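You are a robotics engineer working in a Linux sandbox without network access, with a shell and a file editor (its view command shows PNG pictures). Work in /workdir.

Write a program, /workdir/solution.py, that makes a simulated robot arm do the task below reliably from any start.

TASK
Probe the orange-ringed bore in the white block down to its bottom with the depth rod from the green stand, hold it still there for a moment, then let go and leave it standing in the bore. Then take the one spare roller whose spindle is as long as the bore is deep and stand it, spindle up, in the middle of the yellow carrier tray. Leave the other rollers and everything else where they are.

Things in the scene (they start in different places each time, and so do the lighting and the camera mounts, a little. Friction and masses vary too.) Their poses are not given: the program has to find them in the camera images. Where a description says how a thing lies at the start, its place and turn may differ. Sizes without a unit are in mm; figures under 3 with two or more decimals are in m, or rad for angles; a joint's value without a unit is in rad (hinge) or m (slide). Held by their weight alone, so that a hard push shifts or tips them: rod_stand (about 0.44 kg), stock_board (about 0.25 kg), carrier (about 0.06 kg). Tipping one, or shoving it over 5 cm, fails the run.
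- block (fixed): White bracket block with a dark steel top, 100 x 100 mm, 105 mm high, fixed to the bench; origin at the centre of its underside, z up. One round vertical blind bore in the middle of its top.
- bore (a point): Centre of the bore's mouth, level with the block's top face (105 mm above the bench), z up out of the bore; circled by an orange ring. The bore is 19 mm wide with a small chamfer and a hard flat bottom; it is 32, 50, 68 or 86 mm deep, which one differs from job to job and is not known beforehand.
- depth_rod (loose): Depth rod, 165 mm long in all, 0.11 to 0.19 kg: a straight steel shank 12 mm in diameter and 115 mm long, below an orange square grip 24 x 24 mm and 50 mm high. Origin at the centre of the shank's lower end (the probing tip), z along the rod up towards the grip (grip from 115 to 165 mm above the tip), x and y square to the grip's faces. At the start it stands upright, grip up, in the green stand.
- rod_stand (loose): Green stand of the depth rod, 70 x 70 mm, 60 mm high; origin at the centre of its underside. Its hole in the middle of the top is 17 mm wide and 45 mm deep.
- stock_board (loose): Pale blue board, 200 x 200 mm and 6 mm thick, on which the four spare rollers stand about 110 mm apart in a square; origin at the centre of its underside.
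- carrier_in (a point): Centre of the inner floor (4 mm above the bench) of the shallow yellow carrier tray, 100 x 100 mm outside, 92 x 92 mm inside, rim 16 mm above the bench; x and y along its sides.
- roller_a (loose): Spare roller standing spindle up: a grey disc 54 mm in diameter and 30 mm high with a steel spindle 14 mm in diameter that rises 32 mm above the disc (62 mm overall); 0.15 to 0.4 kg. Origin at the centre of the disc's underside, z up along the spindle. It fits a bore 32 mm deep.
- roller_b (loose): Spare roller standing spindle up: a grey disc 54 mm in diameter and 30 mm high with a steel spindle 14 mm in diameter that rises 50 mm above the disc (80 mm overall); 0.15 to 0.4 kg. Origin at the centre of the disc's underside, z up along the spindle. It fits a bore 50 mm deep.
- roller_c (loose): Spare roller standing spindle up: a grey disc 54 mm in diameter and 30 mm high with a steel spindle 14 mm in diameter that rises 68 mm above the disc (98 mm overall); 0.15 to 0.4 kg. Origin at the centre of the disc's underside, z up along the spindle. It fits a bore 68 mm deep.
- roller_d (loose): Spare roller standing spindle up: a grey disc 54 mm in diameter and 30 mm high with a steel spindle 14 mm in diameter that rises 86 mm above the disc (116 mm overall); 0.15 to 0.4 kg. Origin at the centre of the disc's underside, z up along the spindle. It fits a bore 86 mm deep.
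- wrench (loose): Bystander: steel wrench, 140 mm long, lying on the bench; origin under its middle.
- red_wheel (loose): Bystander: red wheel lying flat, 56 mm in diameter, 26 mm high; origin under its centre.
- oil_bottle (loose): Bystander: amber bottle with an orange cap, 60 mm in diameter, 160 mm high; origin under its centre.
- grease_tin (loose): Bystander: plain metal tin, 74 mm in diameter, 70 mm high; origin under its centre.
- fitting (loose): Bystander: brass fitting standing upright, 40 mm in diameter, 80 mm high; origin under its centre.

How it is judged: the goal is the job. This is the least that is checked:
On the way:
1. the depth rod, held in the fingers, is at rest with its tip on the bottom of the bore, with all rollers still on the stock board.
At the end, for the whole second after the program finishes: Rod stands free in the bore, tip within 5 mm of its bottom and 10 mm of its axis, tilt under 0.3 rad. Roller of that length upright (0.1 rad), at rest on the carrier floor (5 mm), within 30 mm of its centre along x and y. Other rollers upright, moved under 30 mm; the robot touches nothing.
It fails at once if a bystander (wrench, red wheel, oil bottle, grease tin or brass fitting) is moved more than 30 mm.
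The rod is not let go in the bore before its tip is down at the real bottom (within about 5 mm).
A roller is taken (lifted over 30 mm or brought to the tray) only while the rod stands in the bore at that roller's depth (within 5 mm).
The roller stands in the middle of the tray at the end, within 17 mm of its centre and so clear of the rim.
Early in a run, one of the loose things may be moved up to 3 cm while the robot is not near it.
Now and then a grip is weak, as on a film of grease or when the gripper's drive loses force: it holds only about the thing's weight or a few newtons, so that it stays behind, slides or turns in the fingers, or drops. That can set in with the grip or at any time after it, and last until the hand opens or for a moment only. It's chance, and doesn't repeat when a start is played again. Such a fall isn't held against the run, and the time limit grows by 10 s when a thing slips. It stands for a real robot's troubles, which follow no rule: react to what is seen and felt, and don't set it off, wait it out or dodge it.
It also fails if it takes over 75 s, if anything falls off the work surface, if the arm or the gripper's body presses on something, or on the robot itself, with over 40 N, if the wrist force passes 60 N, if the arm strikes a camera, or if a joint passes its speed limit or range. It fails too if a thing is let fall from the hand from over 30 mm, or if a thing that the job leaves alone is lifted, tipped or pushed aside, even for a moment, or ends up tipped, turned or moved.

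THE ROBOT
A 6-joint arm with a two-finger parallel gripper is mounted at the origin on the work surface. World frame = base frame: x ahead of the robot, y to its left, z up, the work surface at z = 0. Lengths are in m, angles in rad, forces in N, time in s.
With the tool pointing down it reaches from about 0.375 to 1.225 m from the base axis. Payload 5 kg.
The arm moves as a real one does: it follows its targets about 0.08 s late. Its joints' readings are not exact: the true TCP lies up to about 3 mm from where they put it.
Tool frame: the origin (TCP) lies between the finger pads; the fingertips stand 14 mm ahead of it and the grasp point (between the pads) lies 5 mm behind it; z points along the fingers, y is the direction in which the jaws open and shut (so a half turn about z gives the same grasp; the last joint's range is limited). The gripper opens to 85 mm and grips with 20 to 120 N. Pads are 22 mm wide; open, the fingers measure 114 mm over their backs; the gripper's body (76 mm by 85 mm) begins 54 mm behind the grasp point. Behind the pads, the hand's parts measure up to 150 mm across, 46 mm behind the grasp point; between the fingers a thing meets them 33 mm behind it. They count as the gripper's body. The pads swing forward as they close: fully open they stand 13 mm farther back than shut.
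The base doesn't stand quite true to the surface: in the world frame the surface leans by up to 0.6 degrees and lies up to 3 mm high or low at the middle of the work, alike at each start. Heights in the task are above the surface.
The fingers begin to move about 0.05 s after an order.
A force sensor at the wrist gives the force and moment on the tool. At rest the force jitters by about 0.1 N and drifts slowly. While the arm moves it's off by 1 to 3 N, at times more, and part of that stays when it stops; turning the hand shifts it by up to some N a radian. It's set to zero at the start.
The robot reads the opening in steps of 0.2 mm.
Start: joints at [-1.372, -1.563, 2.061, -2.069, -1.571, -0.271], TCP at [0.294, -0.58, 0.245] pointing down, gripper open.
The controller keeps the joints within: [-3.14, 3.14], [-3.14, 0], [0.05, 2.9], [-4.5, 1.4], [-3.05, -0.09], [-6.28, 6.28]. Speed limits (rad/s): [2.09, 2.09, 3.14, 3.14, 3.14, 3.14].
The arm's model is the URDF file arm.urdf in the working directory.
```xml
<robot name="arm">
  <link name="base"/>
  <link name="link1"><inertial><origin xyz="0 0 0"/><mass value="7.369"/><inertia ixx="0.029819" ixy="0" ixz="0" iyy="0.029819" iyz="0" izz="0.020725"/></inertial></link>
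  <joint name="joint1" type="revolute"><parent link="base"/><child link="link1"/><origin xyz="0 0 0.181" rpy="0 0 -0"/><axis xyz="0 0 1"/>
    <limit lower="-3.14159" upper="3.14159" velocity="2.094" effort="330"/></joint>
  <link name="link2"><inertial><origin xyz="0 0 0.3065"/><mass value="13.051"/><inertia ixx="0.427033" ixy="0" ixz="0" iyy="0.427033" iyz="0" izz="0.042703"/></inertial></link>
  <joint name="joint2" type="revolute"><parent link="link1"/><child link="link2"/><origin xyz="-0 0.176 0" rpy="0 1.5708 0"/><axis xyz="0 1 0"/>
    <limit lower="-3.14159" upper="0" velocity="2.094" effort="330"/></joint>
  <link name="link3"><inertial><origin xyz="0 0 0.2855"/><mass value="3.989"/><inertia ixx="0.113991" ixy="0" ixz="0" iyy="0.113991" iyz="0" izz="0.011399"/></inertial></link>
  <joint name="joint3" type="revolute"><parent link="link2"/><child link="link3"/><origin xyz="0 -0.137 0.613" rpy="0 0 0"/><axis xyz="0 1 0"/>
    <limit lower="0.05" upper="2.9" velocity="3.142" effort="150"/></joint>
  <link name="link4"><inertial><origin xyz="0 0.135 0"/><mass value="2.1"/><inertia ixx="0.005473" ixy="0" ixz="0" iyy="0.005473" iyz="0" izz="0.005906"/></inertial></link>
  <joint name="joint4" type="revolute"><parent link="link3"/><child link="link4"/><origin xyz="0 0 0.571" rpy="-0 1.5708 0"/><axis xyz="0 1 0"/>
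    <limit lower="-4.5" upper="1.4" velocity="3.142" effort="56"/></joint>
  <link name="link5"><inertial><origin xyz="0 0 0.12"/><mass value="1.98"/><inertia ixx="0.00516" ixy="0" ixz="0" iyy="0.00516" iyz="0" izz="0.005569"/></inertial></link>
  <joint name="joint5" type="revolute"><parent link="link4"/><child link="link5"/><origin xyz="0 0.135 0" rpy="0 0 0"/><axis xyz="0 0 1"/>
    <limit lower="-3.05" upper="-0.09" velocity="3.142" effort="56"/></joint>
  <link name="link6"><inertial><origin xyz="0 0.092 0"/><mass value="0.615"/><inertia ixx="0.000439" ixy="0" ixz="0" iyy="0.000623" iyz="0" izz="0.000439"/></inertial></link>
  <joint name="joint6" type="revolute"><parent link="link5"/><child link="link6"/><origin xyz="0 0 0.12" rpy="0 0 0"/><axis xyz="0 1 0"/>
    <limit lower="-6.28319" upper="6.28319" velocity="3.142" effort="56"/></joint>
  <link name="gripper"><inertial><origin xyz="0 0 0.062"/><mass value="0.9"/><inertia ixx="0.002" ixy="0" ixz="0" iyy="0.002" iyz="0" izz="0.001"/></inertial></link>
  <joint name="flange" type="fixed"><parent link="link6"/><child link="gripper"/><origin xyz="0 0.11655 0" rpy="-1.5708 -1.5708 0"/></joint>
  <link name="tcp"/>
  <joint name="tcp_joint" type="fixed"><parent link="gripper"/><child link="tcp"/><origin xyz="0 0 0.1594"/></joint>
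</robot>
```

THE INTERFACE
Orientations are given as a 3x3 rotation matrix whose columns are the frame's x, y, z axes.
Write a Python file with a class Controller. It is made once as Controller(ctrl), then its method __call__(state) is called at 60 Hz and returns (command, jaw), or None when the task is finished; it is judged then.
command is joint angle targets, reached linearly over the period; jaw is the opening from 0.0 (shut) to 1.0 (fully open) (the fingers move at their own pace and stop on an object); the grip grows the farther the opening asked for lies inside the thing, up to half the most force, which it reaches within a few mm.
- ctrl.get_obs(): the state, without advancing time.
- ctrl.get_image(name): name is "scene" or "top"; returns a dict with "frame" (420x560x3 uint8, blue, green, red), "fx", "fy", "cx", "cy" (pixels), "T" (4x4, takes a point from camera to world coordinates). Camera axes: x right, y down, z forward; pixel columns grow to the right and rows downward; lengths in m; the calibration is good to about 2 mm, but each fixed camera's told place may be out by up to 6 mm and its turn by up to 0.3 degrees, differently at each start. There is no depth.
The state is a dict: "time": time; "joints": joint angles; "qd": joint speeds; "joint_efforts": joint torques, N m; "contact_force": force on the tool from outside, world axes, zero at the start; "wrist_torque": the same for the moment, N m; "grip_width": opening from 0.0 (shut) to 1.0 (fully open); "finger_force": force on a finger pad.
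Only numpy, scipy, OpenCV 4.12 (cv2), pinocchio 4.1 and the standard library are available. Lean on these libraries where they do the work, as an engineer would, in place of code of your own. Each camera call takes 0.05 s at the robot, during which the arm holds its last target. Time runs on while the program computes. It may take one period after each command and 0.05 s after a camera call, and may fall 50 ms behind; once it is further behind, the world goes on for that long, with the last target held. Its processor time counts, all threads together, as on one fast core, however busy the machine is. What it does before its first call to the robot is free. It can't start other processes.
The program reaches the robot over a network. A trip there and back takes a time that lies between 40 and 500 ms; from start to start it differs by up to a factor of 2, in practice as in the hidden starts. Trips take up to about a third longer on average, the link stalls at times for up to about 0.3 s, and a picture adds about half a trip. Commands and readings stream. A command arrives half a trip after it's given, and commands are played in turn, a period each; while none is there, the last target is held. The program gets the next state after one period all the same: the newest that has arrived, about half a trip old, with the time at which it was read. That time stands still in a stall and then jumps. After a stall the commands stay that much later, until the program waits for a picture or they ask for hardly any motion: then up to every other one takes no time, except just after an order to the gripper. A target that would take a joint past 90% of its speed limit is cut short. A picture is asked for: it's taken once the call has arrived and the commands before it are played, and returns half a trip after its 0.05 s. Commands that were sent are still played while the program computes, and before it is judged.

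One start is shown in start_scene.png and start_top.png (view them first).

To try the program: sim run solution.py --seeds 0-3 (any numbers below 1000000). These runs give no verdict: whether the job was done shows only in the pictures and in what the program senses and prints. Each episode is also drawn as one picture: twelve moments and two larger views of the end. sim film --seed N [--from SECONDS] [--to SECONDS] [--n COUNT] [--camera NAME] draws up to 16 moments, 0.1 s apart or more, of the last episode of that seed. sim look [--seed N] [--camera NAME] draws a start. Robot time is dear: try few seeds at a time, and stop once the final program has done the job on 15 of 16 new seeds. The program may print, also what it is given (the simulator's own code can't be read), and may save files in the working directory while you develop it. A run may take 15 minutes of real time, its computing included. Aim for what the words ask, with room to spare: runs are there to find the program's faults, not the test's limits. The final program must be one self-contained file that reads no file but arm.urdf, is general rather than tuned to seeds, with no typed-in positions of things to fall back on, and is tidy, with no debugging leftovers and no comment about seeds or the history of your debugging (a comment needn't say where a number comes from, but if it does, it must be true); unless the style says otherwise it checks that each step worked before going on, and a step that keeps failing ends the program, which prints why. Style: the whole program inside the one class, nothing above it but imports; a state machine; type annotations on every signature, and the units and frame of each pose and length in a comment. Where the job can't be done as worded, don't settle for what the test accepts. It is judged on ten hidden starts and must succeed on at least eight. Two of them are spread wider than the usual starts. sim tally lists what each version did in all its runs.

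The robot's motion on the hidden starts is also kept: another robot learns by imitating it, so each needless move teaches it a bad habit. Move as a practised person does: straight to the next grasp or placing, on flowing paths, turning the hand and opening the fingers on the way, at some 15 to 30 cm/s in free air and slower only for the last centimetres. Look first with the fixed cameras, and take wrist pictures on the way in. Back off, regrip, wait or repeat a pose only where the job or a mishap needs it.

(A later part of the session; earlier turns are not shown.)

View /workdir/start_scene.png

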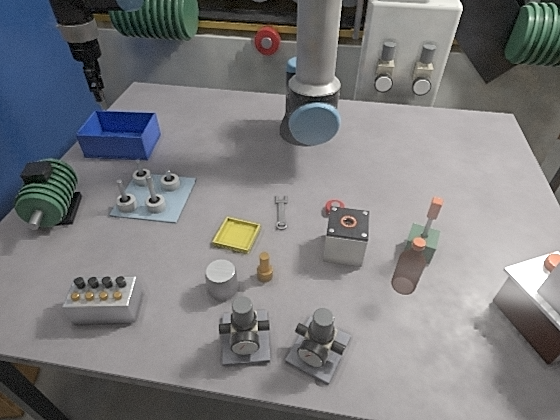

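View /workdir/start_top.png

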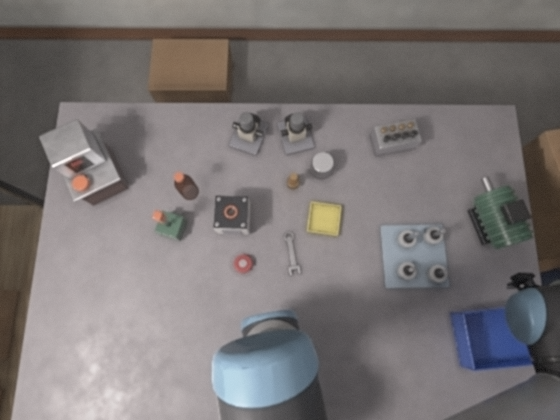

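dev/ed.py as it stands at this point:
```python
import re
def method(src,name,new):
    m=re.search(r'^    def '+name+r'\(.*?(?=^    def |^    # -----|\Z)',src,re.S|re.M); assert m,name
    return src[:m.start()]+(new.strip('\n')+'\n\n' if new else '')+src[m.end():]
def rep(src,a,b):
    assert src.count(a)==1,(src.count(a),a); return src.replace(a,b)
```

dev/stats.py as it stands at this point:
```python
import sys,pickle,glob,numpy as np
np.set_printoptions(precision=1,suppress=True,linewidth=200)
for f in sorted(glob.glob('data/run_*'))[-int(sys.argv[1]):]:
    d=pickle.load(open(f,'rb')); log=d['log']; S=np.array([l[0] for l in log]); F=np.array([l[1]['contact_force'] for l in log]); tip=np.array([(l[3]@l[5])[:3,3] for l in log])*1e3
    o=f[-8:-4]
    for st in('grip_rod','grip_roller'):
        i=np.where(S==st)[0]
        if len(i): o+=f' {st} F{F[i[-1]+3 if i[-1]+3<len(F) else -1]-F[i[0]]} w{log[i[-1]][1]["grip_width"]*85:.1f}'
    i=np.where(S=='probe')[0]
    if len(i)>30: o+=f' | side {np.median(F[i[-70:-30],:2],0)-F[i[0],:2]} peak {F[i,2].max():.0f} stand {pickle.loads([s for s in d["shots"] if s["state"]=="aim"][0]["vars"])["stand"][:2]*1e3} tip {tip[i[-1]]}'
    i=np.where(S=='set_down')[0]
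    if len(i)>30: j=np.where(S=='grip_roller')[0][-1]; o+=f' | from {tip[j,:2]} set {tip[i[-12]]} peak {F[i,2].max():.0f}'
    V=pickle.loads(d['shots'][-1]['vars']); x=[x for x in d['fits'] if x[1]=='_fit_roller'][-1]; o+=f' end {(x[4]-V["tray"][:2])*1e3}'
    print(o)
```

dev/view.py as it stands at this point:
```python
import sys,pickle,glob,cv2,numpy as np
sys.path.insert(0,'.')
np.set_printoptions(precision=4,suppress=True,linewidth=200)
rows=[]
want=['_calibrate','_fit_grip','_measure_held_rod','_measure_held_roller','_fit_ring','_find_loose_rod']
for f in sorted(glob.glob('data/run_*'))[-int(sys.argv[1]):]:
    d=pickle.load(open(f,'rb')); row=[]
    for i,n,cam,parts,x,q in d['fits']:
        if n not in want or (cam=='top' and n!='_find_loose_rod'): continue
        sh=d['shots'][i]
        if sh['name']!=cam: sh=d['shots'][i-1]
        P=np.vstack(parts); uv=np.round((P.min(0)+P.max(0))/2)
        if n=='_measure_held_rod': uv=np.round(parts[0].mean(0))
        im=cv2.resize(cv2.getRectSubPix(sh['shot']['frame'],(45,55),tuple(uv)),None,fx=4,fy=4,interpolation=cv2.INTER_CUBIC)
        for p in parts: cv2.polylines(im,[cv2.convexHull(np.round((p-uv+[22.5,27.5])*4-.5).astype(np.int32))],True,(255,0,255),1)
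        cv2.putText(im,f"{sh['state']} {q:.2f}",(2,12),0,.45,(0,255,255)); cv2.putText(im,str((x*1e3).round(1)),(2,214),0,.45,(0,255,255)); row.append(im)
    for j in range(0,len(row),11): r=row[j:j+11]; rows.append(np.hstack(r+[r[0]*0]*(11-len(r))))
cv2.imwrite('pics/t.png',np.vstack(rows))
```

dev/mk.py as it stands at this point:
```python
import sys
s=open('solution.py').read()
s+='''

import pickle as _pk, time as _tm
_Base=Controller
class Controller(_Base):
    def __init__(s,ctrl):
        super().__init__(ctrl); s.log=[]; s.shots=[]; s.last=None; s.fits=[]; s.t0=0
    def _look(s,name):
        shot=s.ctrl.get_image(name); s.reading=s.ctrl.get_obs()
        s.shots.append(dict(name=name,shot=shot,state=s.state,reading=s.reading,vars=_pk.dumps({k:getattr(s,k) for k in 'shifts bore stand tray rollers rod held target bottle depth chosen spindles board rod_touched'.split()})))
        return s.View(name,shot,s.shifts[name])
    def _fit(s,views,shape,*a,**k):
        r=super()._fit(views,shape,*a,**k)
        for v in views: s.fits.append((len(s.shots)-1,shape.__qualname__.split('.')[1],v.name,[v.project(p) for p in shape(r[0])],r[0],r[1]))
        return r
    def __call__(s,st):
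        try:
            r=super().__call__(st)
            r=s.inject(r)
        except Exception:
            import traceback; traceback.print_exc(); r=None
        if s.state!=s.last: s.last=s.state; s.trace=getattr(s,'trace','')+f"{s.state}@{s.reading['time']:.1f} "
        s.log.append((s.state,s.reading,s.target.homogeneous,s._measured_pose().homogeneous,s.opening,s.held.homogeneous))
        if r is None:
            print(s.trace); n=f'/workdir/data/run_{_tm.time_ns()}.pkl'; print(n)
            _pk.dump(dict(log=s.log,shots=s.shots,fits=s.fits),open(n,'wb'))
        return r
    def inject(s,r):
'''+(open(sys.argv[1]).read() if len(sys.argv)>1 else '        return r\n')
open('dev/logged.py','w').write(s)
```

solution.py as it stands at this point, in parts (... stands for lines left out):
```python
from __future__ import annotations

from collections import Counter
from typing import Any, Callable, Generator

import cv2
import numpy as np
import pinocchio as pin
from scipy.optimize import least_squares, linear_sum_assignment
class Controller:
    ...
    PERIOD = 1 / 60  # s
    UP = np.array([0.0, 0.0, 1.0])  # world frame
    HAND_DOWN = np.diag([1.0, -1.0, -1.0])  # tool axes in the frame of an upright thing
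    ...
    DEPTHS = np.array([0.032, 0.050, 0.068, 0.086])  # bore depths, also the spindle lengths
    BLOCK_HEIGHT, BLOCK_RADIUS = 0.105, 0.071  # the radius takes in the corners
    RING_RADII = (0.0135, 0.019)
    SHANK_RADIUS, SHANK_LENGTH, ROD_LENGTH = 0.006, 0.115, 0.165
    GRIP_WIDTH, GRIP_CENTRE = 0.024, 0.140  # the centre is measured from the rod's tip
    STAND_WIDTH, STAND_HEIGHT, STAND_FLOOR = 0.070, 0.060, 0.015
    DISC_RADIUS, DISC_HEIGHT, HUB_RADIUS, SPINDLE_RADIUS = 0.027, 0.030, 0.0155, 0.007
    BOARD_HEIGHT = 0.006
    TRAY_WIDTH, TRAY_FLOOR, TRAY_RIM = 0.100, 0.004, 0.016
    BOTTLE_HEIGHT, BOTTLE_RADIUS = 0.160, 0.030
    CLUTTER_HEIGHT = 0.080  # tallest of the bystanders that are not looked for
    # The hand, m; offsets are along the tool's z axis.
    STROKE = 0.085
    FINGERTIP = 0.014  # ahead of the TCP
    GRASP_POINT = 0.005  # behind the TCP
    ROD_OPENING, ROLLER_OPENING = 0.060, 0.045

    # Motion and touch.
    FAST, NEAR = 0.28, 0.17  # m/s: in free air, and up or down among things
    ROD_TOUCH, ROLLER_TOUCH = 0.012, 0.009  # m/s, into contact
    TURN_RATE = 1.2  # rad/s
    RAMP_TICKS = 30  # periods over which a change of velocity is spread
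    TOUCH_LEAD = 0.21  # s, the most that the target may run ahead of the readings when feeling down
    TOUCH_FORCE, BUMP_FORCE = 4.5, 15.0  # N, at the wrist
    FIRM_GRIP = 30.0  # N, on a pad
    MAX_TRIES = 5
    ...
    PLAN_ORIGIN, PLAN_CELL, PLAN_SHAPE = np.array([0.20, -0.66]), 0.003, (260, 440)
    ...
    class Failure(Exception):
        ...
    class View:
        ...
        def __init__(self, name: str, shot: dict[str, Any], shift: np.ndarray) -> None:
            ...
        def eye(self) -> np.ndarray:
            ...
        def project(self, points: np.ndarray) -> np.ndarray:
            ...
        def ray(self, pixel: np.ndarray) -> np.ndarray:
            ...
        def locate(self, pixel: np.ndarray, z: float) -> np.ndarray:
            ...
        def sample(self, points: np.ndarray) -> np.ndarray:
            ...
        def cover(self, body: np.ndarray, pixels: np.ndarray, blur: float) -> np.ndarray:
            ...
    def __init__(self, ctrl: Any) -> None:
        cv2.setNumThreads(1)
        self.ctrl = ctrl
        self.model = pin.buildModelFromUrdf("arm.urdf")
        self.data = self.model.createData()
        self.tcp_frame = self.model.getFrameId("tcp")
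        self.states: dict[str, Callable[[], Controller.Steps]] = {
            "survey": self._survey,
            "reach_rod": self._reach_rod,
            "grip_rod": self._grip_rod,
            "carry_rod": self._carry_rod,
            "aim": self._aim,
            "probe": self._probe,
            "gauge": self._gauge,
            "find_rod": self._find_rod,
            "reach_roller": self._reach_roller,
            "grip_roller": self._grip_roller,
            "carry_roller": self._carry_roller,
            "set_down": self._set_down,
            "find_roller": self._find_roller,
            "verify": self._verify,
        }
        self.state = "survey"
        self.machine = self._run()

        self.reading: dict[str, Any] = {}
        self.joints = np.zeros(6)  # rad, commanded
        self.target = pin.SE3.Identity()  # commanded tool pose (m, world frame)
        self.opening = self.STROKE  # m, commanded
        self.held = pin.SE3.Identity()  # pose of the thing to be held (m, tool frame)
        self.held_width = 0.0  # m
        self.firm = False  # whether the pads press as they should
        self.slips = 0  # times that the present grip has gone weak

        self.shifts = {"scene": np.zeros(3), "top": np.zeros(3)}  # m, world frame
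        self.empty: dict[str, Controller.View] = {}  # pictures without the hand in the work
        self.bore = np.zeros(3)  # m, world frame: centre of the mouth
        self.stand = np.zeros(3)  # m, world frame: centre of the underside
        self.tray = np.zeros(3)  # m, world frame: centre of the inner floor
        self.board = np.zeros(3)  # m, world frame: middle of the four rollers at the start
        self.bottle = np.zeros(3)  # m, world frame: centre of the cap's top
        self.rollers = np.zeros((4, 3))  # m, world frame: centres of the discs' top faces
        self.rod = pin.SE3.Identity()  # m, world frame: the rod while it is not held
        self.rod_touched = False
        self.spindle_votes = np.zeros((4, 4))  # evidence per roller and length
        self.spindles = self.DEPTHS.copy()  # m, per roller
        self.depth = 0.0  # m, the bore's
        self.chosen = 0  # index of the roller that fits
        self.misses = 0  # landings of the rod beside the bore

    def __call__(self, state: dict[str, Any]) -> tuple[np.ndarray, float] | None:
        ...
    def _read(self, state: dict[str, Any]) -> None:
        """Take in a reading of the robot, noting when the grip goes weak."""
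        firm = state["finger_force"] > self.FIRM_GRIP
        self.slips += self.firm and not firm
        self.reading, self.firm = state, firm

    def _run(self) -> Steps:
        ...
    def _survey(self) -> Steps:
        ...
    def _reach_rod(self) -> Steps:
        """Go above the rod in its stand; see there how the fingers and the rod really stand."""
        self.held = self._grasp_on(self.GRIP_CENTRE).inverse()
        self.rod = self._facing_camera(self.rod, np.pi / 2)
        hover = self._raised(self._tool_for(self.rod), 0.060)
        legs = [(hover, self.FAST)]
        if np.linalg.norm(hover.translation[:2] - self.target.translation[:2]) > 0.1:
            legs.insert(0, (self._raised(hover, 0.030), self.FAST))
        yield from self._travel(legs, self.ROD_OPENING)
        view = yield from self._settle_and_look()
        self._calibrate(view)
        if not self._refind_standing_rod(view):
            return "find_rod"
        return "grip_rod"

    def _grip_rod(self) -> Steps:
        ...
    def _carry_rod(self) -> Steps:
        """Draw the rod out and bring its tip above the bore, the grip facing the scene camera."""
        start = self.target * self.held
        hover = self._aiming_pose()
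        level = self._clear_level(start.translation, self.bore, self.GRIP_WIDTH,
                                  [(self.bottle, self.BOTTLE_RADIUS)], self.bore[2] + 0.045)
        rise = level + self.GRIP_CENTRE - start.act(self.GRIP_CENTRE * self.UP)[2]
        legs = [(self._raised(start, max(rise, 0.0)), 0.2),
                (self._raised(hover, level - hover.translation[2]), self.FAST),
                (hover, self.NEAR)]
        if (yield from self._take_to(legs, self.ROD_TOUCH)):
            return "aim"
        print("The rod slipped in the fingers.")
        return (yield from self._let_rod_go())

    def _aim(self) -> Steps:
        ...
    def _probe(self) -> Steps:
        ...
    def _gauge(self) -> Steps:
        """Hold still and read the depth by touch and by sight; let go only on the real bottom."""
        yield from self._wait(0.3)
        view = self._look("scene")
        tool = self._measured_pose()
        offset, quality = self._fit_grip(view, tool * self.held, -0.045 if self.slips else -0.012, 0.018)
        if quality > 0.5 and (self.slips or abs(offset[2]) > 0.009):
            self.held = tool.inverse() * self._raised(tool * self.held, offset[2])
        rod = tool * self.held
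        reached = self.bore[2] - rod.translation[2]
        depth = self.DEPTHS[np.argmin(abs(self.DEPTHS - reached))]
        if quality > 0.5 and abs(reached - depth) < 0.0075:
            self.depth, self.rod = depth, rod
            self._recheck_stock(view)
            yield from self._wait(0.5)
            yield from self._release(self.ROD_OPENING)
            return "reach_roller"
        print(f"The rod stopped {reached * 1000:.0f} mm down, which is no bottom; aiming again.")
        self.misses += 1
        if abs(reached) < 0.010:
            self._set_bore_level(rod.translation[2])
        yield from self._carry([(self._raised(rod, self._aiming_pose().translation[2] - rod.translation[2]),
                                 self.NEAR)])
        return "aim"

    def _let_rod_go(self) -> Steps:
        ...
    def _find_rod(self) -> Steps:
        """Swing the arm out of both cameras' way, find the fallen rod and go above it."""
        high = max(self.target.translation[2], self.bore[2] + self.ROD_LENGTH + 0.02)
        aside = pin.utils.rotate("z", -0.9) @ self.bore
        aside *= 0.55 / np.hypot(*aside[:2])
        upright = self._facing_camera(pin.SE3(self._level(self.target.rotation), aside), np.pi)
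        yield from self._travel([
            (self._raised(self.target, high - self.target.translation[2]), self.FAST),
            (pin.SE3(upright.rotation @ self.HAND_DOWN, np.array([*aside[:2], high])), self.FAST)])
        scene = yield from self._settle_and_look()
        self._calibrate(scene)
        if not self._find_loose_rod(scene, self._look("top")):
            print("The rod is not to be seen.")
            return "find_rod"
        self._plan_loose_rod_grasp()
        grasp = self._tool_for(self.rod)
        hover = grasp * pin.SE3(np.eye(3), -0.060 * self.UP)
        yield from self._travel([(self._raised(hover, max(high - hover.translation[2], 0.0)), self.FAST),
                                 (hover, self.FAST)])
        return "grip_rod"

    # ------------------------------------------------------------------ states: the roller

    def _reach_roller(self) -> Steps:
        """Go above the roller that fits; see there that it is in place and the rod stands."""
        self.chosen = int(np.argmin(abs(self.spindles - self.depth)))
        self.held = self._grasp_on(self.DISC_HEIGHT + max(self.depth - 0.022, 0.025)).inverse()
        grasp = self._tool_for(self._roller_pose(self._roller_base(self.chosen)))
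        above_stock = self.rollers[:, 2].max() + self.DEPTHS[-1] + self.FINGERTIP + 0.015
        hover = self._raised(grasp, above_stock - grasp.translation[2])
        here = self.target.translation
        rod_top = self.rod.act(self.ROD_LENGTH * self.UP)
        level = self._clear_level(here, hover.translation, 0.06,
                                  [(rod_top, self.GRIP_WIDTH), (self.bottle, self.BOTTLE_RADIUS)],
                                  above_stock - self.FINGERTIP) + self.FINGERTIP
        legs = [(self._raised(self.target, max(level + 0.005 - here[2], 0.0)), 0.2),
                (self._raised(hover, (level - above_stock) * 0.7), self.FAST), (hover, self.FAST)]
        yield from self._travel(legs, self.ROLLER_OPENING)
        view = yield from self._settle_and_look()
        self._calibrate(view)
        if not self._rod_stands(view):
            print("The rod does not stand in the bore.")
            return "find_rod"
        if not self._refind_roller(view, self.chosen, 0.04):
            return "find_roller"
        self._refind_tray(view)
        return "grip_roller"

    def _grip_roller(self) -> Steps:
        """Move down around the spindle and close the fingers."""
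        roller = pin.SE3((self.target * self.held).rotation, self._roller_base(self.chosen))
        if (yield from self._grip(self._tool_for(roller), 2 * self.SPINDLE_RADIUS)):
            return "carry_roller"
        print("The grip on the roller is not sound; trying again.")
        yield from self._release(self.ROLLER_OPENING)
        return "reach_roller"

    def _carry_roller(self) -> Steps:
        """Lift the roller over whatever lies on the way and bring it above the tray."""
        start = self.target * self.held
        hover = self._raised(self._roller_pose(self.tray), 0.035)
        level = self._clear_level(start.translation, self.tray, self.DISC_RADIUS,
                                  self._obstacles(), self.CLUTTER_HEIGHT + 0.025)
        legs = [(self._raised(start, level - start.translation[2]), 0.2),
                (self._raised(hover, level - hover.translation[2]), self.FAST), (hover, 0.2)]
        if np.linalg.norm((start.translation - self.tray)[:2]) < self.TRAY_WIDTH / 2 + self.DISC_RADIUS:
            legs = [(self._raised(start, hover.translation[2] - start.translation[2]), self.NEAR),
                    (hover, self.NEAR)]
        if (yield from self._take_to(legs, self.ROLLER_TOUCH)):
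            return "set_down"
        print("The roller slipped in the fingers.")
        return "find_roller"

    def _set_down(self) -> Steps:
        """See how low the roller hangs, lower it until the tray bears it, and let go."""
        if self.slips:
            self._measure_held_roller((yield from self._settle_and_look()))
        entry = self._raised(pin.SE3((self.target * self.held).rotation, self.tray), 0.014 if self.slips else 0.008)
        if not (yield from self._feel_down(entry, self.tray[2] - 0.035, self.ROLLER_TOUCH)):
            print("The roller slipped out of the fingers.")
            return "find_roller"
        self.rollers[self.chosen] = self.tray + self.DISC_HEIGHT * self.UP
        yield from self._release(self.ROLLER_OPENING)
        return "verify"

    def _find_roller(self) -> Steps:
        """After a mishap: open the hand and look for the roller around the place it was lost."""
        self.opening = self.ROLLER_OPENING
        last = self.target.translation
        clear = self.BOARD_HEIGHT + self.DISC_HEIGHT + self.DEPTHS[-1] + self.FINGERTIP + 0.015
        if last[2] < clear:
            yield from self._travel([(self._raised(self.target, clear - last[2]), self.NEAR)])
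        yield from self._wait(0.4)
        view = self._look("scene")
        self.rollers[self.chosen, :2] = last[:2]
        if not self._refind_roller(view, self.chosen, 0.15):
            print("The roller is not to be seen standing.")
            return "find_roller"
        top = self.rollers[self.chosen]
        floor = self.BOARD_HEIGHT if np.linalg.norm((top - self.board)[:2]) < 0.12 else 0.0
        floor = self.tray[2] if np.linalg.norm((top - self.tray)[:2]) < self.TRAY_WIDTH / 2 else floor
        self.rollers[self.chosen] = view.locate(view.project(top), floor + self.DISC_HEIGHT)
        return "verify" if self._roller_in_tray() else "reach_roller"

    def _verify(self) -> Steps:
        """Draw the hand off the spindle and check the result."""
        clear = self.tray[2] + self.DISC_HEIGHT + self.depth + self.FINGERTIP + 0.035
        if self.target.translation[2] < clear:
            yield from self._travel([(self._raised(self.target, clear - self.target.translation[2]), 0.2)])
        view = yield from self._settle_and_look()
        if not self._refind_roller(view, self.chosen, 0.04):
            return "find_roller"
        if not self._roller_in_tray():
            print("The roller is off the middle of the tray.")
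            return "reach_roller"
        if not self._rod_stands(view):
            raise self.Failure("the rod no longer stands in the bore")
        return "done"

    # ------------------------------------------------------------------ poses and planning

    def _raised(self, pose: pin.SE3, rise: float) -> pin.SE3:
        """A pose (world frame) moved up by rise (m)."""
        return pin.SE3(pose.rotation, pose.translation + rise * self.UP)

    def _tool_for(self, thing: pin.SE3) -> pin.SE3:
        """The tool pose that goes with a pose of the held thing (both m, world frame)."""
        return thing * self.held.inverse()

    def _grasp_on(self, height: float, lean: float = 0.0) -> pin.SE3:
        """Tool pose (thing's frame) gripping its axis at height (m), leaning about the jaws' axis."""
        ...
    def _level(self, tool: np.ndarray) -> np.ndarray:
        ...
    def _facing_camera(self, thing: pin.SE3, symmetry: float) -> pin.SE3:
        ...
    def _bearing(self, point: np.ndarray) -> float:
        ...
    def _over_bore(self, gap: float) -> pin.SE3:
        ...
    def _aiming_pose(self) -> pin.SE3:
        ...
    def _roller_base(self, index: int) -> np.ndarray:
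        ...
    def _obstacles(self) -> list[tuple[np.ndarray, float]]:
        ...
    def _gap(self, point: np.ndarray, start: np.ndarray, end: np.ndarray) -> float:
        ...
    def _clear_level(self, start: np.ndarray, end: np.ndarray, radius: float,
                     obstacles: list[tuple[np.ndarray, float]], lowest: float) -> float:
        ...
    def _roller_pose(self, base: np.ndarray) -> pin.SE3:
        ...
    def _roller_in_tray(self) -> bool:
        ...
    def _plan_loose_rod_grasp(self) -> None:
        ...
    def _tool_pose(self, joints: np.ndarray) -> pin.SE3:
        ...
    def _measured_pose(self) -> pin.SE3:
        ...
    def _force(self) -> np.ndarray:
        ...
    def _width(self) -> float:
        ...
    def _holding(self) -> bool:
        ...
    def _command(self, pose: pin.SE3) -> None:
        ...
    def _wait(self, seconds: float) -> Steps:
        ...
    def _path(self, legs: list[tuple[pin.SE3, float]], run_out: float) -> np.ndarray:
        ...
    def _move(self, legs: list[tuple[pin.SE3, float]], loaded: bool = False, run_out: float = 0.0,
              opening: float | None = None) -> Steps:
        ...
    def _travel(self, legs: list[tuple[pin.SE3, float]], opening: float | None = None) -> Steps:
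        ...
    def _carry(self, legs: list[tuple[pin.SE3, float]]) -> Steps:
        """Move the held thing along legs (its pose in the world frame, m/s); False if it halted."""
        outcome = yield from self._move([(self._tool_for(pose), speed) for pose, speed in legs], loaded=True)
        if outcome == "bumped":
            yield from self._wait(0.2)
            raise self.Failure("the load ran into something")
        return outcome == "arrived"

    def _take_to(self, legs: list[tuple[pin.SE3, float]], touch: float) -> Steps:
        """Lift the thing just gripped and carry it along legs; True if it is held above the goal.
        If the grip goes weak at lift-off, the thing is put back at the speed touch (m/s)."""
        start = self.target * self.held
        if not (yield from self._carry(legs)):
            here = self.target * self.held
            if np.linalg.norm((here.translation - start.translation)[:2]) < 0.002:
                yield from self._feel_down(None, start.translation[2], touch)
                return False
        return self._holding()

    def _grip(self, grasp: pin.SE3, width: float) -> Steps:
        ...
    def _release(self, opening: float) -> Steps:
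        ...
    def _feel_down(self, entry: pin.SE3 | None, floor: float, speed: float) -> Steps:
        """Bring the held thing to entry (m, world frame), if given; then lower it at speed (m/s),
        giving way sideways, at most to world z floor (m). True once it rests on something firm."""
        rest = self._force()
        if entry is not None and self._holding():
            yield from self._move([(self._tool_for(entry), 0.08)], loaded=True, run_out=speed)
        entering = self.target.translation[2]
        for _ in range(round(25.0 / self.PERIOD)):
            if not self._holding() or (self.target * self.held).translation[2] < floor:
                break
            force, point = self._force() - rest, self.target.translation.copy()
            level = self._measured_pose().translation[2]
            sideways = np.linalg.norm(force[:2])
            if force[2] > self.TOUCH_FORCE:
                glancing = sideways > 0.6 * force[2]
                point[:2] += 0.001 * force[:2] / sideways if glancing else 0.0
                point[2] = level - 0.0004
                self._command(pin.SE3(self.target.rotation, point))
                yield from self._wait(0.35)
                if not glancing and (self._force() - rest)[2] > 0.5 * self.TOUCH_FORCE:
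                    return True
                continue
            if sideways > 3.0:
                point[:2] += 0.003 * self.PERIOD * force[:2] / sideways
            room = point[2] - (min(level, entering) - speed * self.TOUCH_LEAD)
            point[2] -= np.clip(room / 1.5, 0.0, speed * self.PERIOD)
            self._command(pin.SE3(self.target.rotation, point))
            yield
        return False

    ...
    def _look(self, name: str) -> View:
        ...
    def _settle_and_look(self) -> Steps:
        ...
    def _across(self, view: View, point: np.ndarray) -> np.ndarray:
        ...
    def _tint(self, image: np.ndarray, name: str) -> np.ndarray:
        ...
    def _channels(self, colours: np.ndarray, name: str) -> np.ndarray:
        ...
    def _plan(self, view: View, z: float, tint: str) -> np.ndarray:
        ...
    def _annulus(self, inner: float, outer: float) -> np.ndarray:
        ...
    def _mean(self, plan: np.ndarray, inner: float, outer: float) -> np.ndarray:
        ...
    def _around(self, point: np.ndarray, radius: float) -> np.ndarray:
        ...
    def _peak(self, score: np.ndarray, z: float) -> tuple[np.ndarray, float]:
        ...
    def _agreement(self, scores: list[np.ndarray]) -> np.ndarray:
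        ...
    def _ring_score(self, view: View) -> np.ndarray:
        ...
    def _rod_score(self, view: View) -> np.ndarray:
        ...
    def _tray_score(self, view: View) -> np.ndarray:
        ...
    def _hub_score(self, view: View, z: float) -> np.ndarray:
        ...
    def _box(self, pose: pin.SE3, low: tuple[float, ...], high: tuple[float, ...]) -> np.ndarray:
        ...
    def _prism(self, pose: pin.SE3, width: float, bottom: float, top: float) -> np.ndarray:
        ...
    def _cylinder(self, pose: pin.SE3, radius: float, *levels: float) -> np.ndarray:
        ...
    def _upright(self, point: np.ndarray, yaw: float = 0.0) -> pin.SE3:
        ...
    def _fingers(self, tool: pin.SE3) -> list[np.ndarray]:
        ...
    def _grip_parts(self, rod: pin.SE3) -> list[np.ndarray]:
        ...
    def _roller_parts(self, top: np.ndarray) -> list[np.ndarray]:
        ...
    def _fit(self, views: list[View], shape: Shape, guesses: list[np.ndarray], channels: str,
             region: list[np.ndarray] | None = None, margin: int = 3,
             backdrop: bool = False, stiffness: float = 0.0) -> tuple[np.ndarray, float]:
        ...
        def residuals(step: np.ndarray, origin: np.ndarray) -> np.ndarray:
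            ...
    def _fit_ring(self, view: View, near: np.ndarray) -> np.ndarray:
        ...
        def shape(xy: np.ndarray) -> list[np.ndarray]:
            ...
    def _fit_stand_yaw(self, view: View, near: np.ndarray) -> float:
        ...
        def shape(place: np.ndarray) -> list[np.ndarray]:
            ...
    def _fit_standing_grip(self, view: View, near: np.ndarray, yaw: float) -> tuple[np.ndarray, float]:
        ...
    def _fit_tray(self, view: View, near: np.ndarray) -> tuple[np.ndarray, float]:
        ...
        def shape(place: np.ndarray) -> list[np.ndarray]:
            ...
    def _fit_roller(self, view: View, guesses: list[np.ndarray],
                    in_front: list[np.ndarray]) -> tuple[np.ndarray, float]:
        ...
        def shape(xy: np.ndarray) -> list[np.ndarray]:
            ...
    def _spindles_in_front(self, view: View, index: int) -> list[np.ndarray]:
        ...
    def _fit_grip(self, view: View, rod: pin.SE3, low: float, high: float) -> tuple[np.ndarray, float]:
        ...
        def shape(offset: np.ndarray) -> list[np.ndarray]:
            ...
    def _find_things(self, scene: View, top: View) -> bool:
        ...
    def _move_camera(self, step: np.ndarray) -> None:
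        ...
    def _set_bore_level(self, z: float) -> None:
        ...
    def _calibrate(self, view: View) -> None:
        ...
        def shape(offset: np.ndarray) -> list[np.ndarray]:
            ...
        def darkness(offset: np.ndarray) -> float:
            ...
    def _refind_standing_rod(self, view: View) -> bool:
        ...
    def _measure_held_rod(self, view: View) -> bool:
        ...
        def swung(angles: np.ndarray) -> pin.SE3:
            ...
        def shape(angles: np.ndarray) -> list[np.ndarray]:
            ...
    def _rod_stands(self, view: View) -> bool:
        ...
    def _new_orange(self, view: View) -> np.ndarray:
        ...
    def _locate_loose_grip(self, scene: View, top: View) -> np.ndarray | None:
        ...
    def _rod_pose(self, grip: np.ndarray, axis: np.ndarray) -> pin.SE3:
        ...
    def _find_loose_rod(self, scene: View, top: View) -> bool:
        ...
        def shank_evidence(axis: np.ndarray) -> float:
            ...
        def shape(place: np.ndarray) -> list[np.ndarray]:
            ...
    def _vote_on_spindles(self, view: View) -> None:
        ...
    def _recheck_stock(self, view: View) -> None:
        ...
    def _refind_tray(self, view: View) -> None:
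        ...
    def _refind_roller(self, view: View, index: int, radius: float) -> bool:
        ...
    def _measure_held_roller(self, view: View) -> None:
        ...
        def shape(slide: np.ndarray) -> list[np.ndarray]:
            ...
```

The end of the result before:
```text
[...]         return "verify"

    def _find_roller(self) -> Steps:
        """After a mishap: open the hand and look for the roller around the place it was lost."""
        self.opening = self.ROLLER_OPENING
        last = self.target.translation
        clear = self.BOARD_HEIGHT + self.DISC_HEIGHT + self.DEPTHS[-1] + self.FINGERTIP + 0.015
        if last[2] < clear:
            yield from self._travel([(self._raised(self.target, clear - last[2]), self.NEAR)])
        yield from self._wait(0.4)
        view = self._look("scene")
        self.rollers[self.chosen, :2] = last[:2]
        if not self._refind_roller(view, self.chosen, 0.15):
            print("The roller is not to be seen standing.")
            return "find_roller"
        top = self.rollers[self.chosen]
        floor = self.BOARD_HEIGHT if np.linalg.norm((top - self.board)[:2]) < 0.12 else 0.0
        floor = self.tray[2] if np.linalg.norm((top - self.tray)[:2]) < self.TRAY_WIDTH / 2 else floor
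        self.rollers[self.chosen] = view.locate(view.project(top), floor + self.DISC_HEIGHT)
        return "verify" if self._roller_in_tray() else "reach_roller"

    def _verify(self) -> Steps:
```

```bash
cd /workdir; cat > dev/e7.py <<'E'
from ed import *
s=open('solution.py').read()
s=rep(s,'import Counter','import Counter, deque')
s=rep(s,'''        self.joints = np.zeros(6)''','''        self.forces: deque[np.ndarray] = deque(maxlen=60)  # N, world axes: the last second's readings
        self.joints = np.zeros(6)''')
s=rep(s,'''        self.reading, self.firm = state, firm
''','''        self.reading, self.firm = state, firm
        self.forces.append(self._force())
''')
s=method(s,'_carry_roller','''
    def _carry_roller(self) -> Steps:
        """Lift the roller over whatever lies on the way and bring it down to just above the tray."""
        start = self.target * self.held
        entry = self._raised(self._roller_pose(self.tray), 0.008)
        level = self._clear_level(start.translation, self.tray, self.DISC_RADIUS,
                                  self._obstacles(), self.CLUTTER_HEIGHT + 0.025)
        if self._distance(start.translation, self.tray) < self.TRAY_WIDTH / 2:
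            level = self.TRAY_RIM + 0.025
        legs = [(self._at_level(start, level), self.NEAR), (self._at_level(entry, level), self.FAST),
                (entry, self.NEAR)]
        if (yield from self._take_to(legs, self.ROLLER_TOUCH, self.ROLLER_TOUCH)):
            return "set_down"
        print("The roller slipped in the fingers.")
        return (yield from self._let_roller_go())
''')
s=method(s,'_set_down','''
    def _set_down(self) -> Steps:
        """Lower the roller until the tray bears it and let go. After a slip, first see how low it hangs."""
        entry = None
        if self.slips:
            self._measure_held_roller((yield from self._settle_and_look()))
            entry = self._raised(self._roller_pose(self.tray), 0.014)
        if not (yield from self._feel_down(entry, self.tray[2] - 0.035, self.ROLLER_TOUCH)):
            print("The roller slipped in the fingers.")
            return (yield from self._let_roller_go())
        self.rollers[self.chosen] = self.tray + self.DISC_HEIGHT * self.UP
        yield from self._release(self.ROLLER_OPENING)
        return "verify"

    def _let_roller_go(self) -> Steps:
        """After a mishap: open the hand and name the state that gets the roller back."""
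        yield from self._release(self.ROLLER_OPENING)
        if self._distance(self.target.translation, self.rollers[self.chosen]) < 0.01:
            return "reach_roller"
        return "find_roller"
''')
s=rep(s,'''        yield from self._release(self.ROLLER_OPENING)
        return "reach_roller"
''','''        return (yield from self._let_roller_go())
''')
s=method(s,'_find_roller','''
    def _find_roller(self) -> Steps:
        """Look for the roller around the place where it was lost."""
        yield from self._rise_to(self._above_stock())
        yield from self._wait(0.4)
        view = self._look("scene")
        self.rollers[self.chosen, :2] = self.target.translation[:2]
        if not self._refind_roller(view, self.chosen, 0.15):
            print("The roller is not to be seen standing.")
            return "find_roller"
        top, floor = self.rollers[self.chosen], 0.0
        if self._distance(top, self.tray) < self.TRAY_WIDTH / 2:
            floor = self.tray[2]
        elif self._distance(top, self.board) < 0.12:
            floor = self.BOARD_HEIGHT
        self.rollers[self.chosen] = view.locate(view.project(top), floor + self.DISC_HEIGHT)
        return "verify" if self._roller_in_tray() else "reach_roller"
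''')
s=rep(s,'''        clear = self.tray[2] + self.DISC_HEIGHT + self.depth + self.FINGERTIP + 0.035
        if self.target.translation[2] < clear:
            yield from self._travel([(self._raised(self.target, clear - self.target.translation[2]), 0.2)])
''','''        yield from self._rise_to(self.tray[2] + self.DISC_HEIGHT + self.depth + self.FINGERTIP + 0.035)
''')
s=method(s,'_reach_roller','''
    def _reach_roller(self) -> Steps:
        """Go above the roller that fits; see there that it is in place and that the rod stands."""
        self.chosen = int(np.argmin(abs(self.spindles - self.depth)))
        self.held = self._grasp_on(self.DISC_HEIGHT + max(self.depth - 0.022, 0.025)).inverse()
        grasp = self._tool_for(self._roller_pose(self._roller_base(self.chosen)))
        hover, here = self._at_level(grasp, self._above_stock()), self.target.translation
        tall = [(self.rod.act(self.ROD_LENGTH * self.UP), self.GRIP_WIDTH), (self.bottle, self.BOTTLE_RADIUS)]
        level = self.FINGERTIP + self._clear_level(here, hover.translation, 0.04, tall,
                                                   self._above_stock() - self.FINGERTIP)
        yield from self._travel([(self._at_level(self.target, max(level, here[2])), self.NEAR),
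                                 (self._at_level(hover, 0.7 * level + 0.3 * self._above_stock()), self.FAST),
                                 (hover, self.FAST)], self.ROLLER_OPENING)
        view = yield from self._settle_and_look()
        self._calibrate(view)
        if not self._rod_stands(view):
            print("The rod does not stand in the bore.")
            return "find_rod"
        if not self._refind_roller(view, self.chosen, 0.04):
            return "find_roller"
        self._refind_tray(view)
        return "grip_roller"
''')
s=rep(s,'''    def _tool_for(''','''    def _at_level(self, pose: pin.SE3, z: float) -> pin.SE3:
        """A pose (world frame) moved up or down to world z (m)."""
        return self._raised(pose, z - pose.translation[2])

    def _distance(self, first: np.ndarray, second: np.ndarray) -> float:
        """Distance (m), seen from above, between two points (world frame)."""
        return float(np.linalg.norm((first - second)[:2]))

    def _above_stock(self) -> float:
        """World z (m) of the TCP at which the fingertips clear every spindle."""
        return self.BOARD_HEIGHT + self.DISC_HEIGHT + self.DEPTHS[-1] + self.FINGERTIP + 0.015

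    def _tool_for(''')
s=method(s,'_carry','''
    def _rise_to(self, z: float) -> Steps:
        """Lift the empty hand until the TCP is at world z (m), unless it is there already."""
        if self.target.translation[2] < z - 0.005:
            yield from self._travel([(self._at_level(self.target, z), self.NEAR)])

    def _carry(self, legs: list[tuple[pin.SE3, float]], run_out: float = 0.0) -> Steps:
        """Move the held thing along legs (its pose in the world frame, m/s); False if it halted."""
        legs = [(self._tool_for(pose), speed) for pose, speed in legs]
        outcome = yield from self._move(legs, loaded=True, run_out=run_out)
        if outcome == "bumped":
            yield from self._wait(0.2)
            raise self.Failure("the load ran into something")
        return outcome == "arrived"
''')
s=rep(s,'touch: float) -> Steps:','touch: float, run_out: float = 0.0) -> Steps:')
s=rep(s,'if not (yield from self._carry(legs)):','if not (yield from self._carry(legs, run_out)):')
s=rep(s,'np.linalg.norm((here.translation - start.translation)[:2]) < 0.002','self._distance(here.translation, start.translation) < 0.002')
s=rep(s,'''        rest = self._force()
        if entry''','''        rest = np.median(self.forces, axis=0)
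        if entry''')
s=rep(s,'''self._carry([(self._raised(rod, self._aiming_pose().translation[2] - rod.translation[2]),
                                 self.NEAR)])''','self._carry([(self._at_level(rod, self._aiming_pose().translation[2]), self.NEAR)])')
s=rep(s,'''0.0)), 0.2),
                (self._raised(hover, level - hover.translation[2]), self.FAST),
                (hover, self.NEAR)]''','''0.0)), self.NEAR),
                (self._at_level(hover, level), self.FAST), (hover, self.NEAR)]''')
s=rep(s,'(self._raised(self.target, high - self.target.translation[2]), self.FAST)','(self._at_level(self.target, high), self.FAST)')
s=rep(s,'''self._travel([(self._raised(hover, max(high - hover.translation[2], 0.0)), self.FAST),
                                 (hover, self.FAST)])''','self._travel([(self._at_level(hover, high), self.FAST), (hover, self.FAST)])')
s=rep(s,'FAST, NEAR = 0.28, 0.17','FAST, NEAR = 0.28, 0.18')
s=re.sub(r'np\.linalg\.norm\(\(([\w.\[\]]+) - ([\w.]+)\)\[:2\]\)',lambda m: m.group(0) if m.group(1)=='first' else f'self._distance({m.group(1)}, {m.group(2)})',s)
s=rep(s,'np.linalg.norm(hover.translation[:2] - self.target.translation[:2])','self._distance(hover.translation, self.target.translation)')
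s=rep(s,'bool(self._distance(self.rollers[self.chosen], self.tray) < 0.011)','self._distance(self.rollers[self.chosen], self.tray) < 0.011')
open('solution.py','w').write(s)
E
python3 dev/e7.py; sed -i "s/s.reading=s.ctrl.get_obs()/s._read(s.ctrl.get_obs())/; s/board rod_touched'/board rod_touched slips'/" dev/mk.py
python3 - <<'E'
s=open('dev/view.py').read()
s=s.replace("P=np.vstack(parts);","P=np.vstack(parts[:2] if n=='_fit_grip' else parts);").replace("'_fit_ring',","")
open('dev/view.py','w').write(s)
E
cat > dev/go.sh <<'E'
python3 dev/mk.py $3; sim run dev/logged.py --seeds $1 | grep -v -e printed | sed 's#/workdir/data/run_[0-9]*\([0-9]\{4\}\).pkl#[\1]#; s/(forces smoothed.*limit)//'; python3 dev/view.py $2; python3 dev/stats.py $2
E
bash dev/go.sh 10,15,16,17 4
```

View /workdir/pics/t.png

```text
seed 10: ran (27.49 s, 0.32 s of it while the program computed)
  peaks : {'wrist_N': 20.37, 'joint_speed': 0.34}
    Done: the bore is 68 mm deep and its roller is in the tray.
    survey@0.0 reach_rod@0.3 grip_rod@4.4 carry_rod@5.7 aim@7.9 probe@8.1 gauge@15.3 reach_roller@16.5 grip_roller@19.6 carry_roller@20.9 set_down@23.6 verify@25.0 done@26.1 
    [1563]
seed 15: ran (26.24 s, 0.31 s of it while the program computed)
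  peaks : {'wrist_N': 18.13, 'joint_speed': 0.42}
    Done: the bore is 50 mm deep and its roller is in the tray.
    survey@0.0 reach_rod@0.3 grip_rod@4.7 carry_rod@6.0 aim@8.2 probe@8.4 gauge@14.1 reach_roller@15.4 grip_roller@18.4 carry_roller@19.9 set_down@22.4 verify@23.7 done@24.8 
    [2563]
seed 16: ran (27.46 s, 0.33 s of it while the program computed)
  peaks : {'wrist_N': 26.99, 'joint_speed': 0.36}
    Done: the bore is 50 mm deep and its roller is in the tray.
    survey@0.0 reach_rod@0.4 grip_rod@4.8 carry_rod@6.1 aim@8.4 probe@8.7 gauge@14.4 reach_roller@15.7 grip_roller@19.0 carry_roller@20.5 set_down@23.4 verify@24.9 done@26.1 
    [9869]
seed 17: ran (26.93 s, 0.33 s of it while the program computed)
  peaks : {'wrist_N': 16.16, 'joint_speed': 0.38}
    Done: the bore is 68 mm deep and its roller is in the tray.
    survey@0.0 reach_rod@0.3 grip_rod@4.2 carry_rod@5.5 aim@7.6 probe@7.8 gauge@15.0 reach_roller@16.2 grip_roller@19.2 carry_roller@20.5 set_down@23.0 verify@24.4 done@25.5 
    [4219]
seed 10 drawn, picture: /workdir/pics/film_18_10.png
seed 15 drawn, picture: /workdir/pics/film_18_15.png
seed 16 drawn, picture: /workdir/pics/film_18_16.png
seed 17 drawn, picture: /workdir/pics/film_18_17.png
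4 run
2563 grip_rod F[ 0.  -0.6  3.1] w23.1 grip_roller F[-0.6  0.9  2.6] w12.5 | side [-0.  0.] peak 21 stand [374.7 365.6] tip [602.9 253.7  56.2] | from [ 449.3 -194.2] set [658.8 -18.8   3.9] peak 21 end [ 0.1 -2.1]
1563 grip_rod F[-0.9 -0.2  2.3] w23.1 grip_roller F[-0.3  1.1  3.2] w12.5 | side [ 0.2 -0.1] peak 24 stand [492.4 272.4] tip [547.8  46.3  38.2] | from [ 413.7 -426.7] set [ 619.8 -184.8    3.2] peak 21 end [ 1.  -1.7]
4219 grip_rod F[-0.5  0.6  2.8] w23.4 grip_roller F[-0.4  0.1 -0. ] w12.5 | side [0.1 0.2] peak 19 stand [412.7 223.2] tip [629.  206.   37.9] | from [ 610.  -242.6] set [645.    2.    2.8] peak 20 end [ 1.8 -0.9]
9869 grip_rod F[0.1 0.6 1.8] w23.1 grip_roller F[-0.2  0.2  3.1] w12.5 | side [2.3 0.1] peak 30 stand [457.2 353.9] tip [444.   52.3  56.7] | from [ 467.4 -479.1] set [ 522.8 -225.9    2.7] peak 30 end [ 1.5 -2.3]
```

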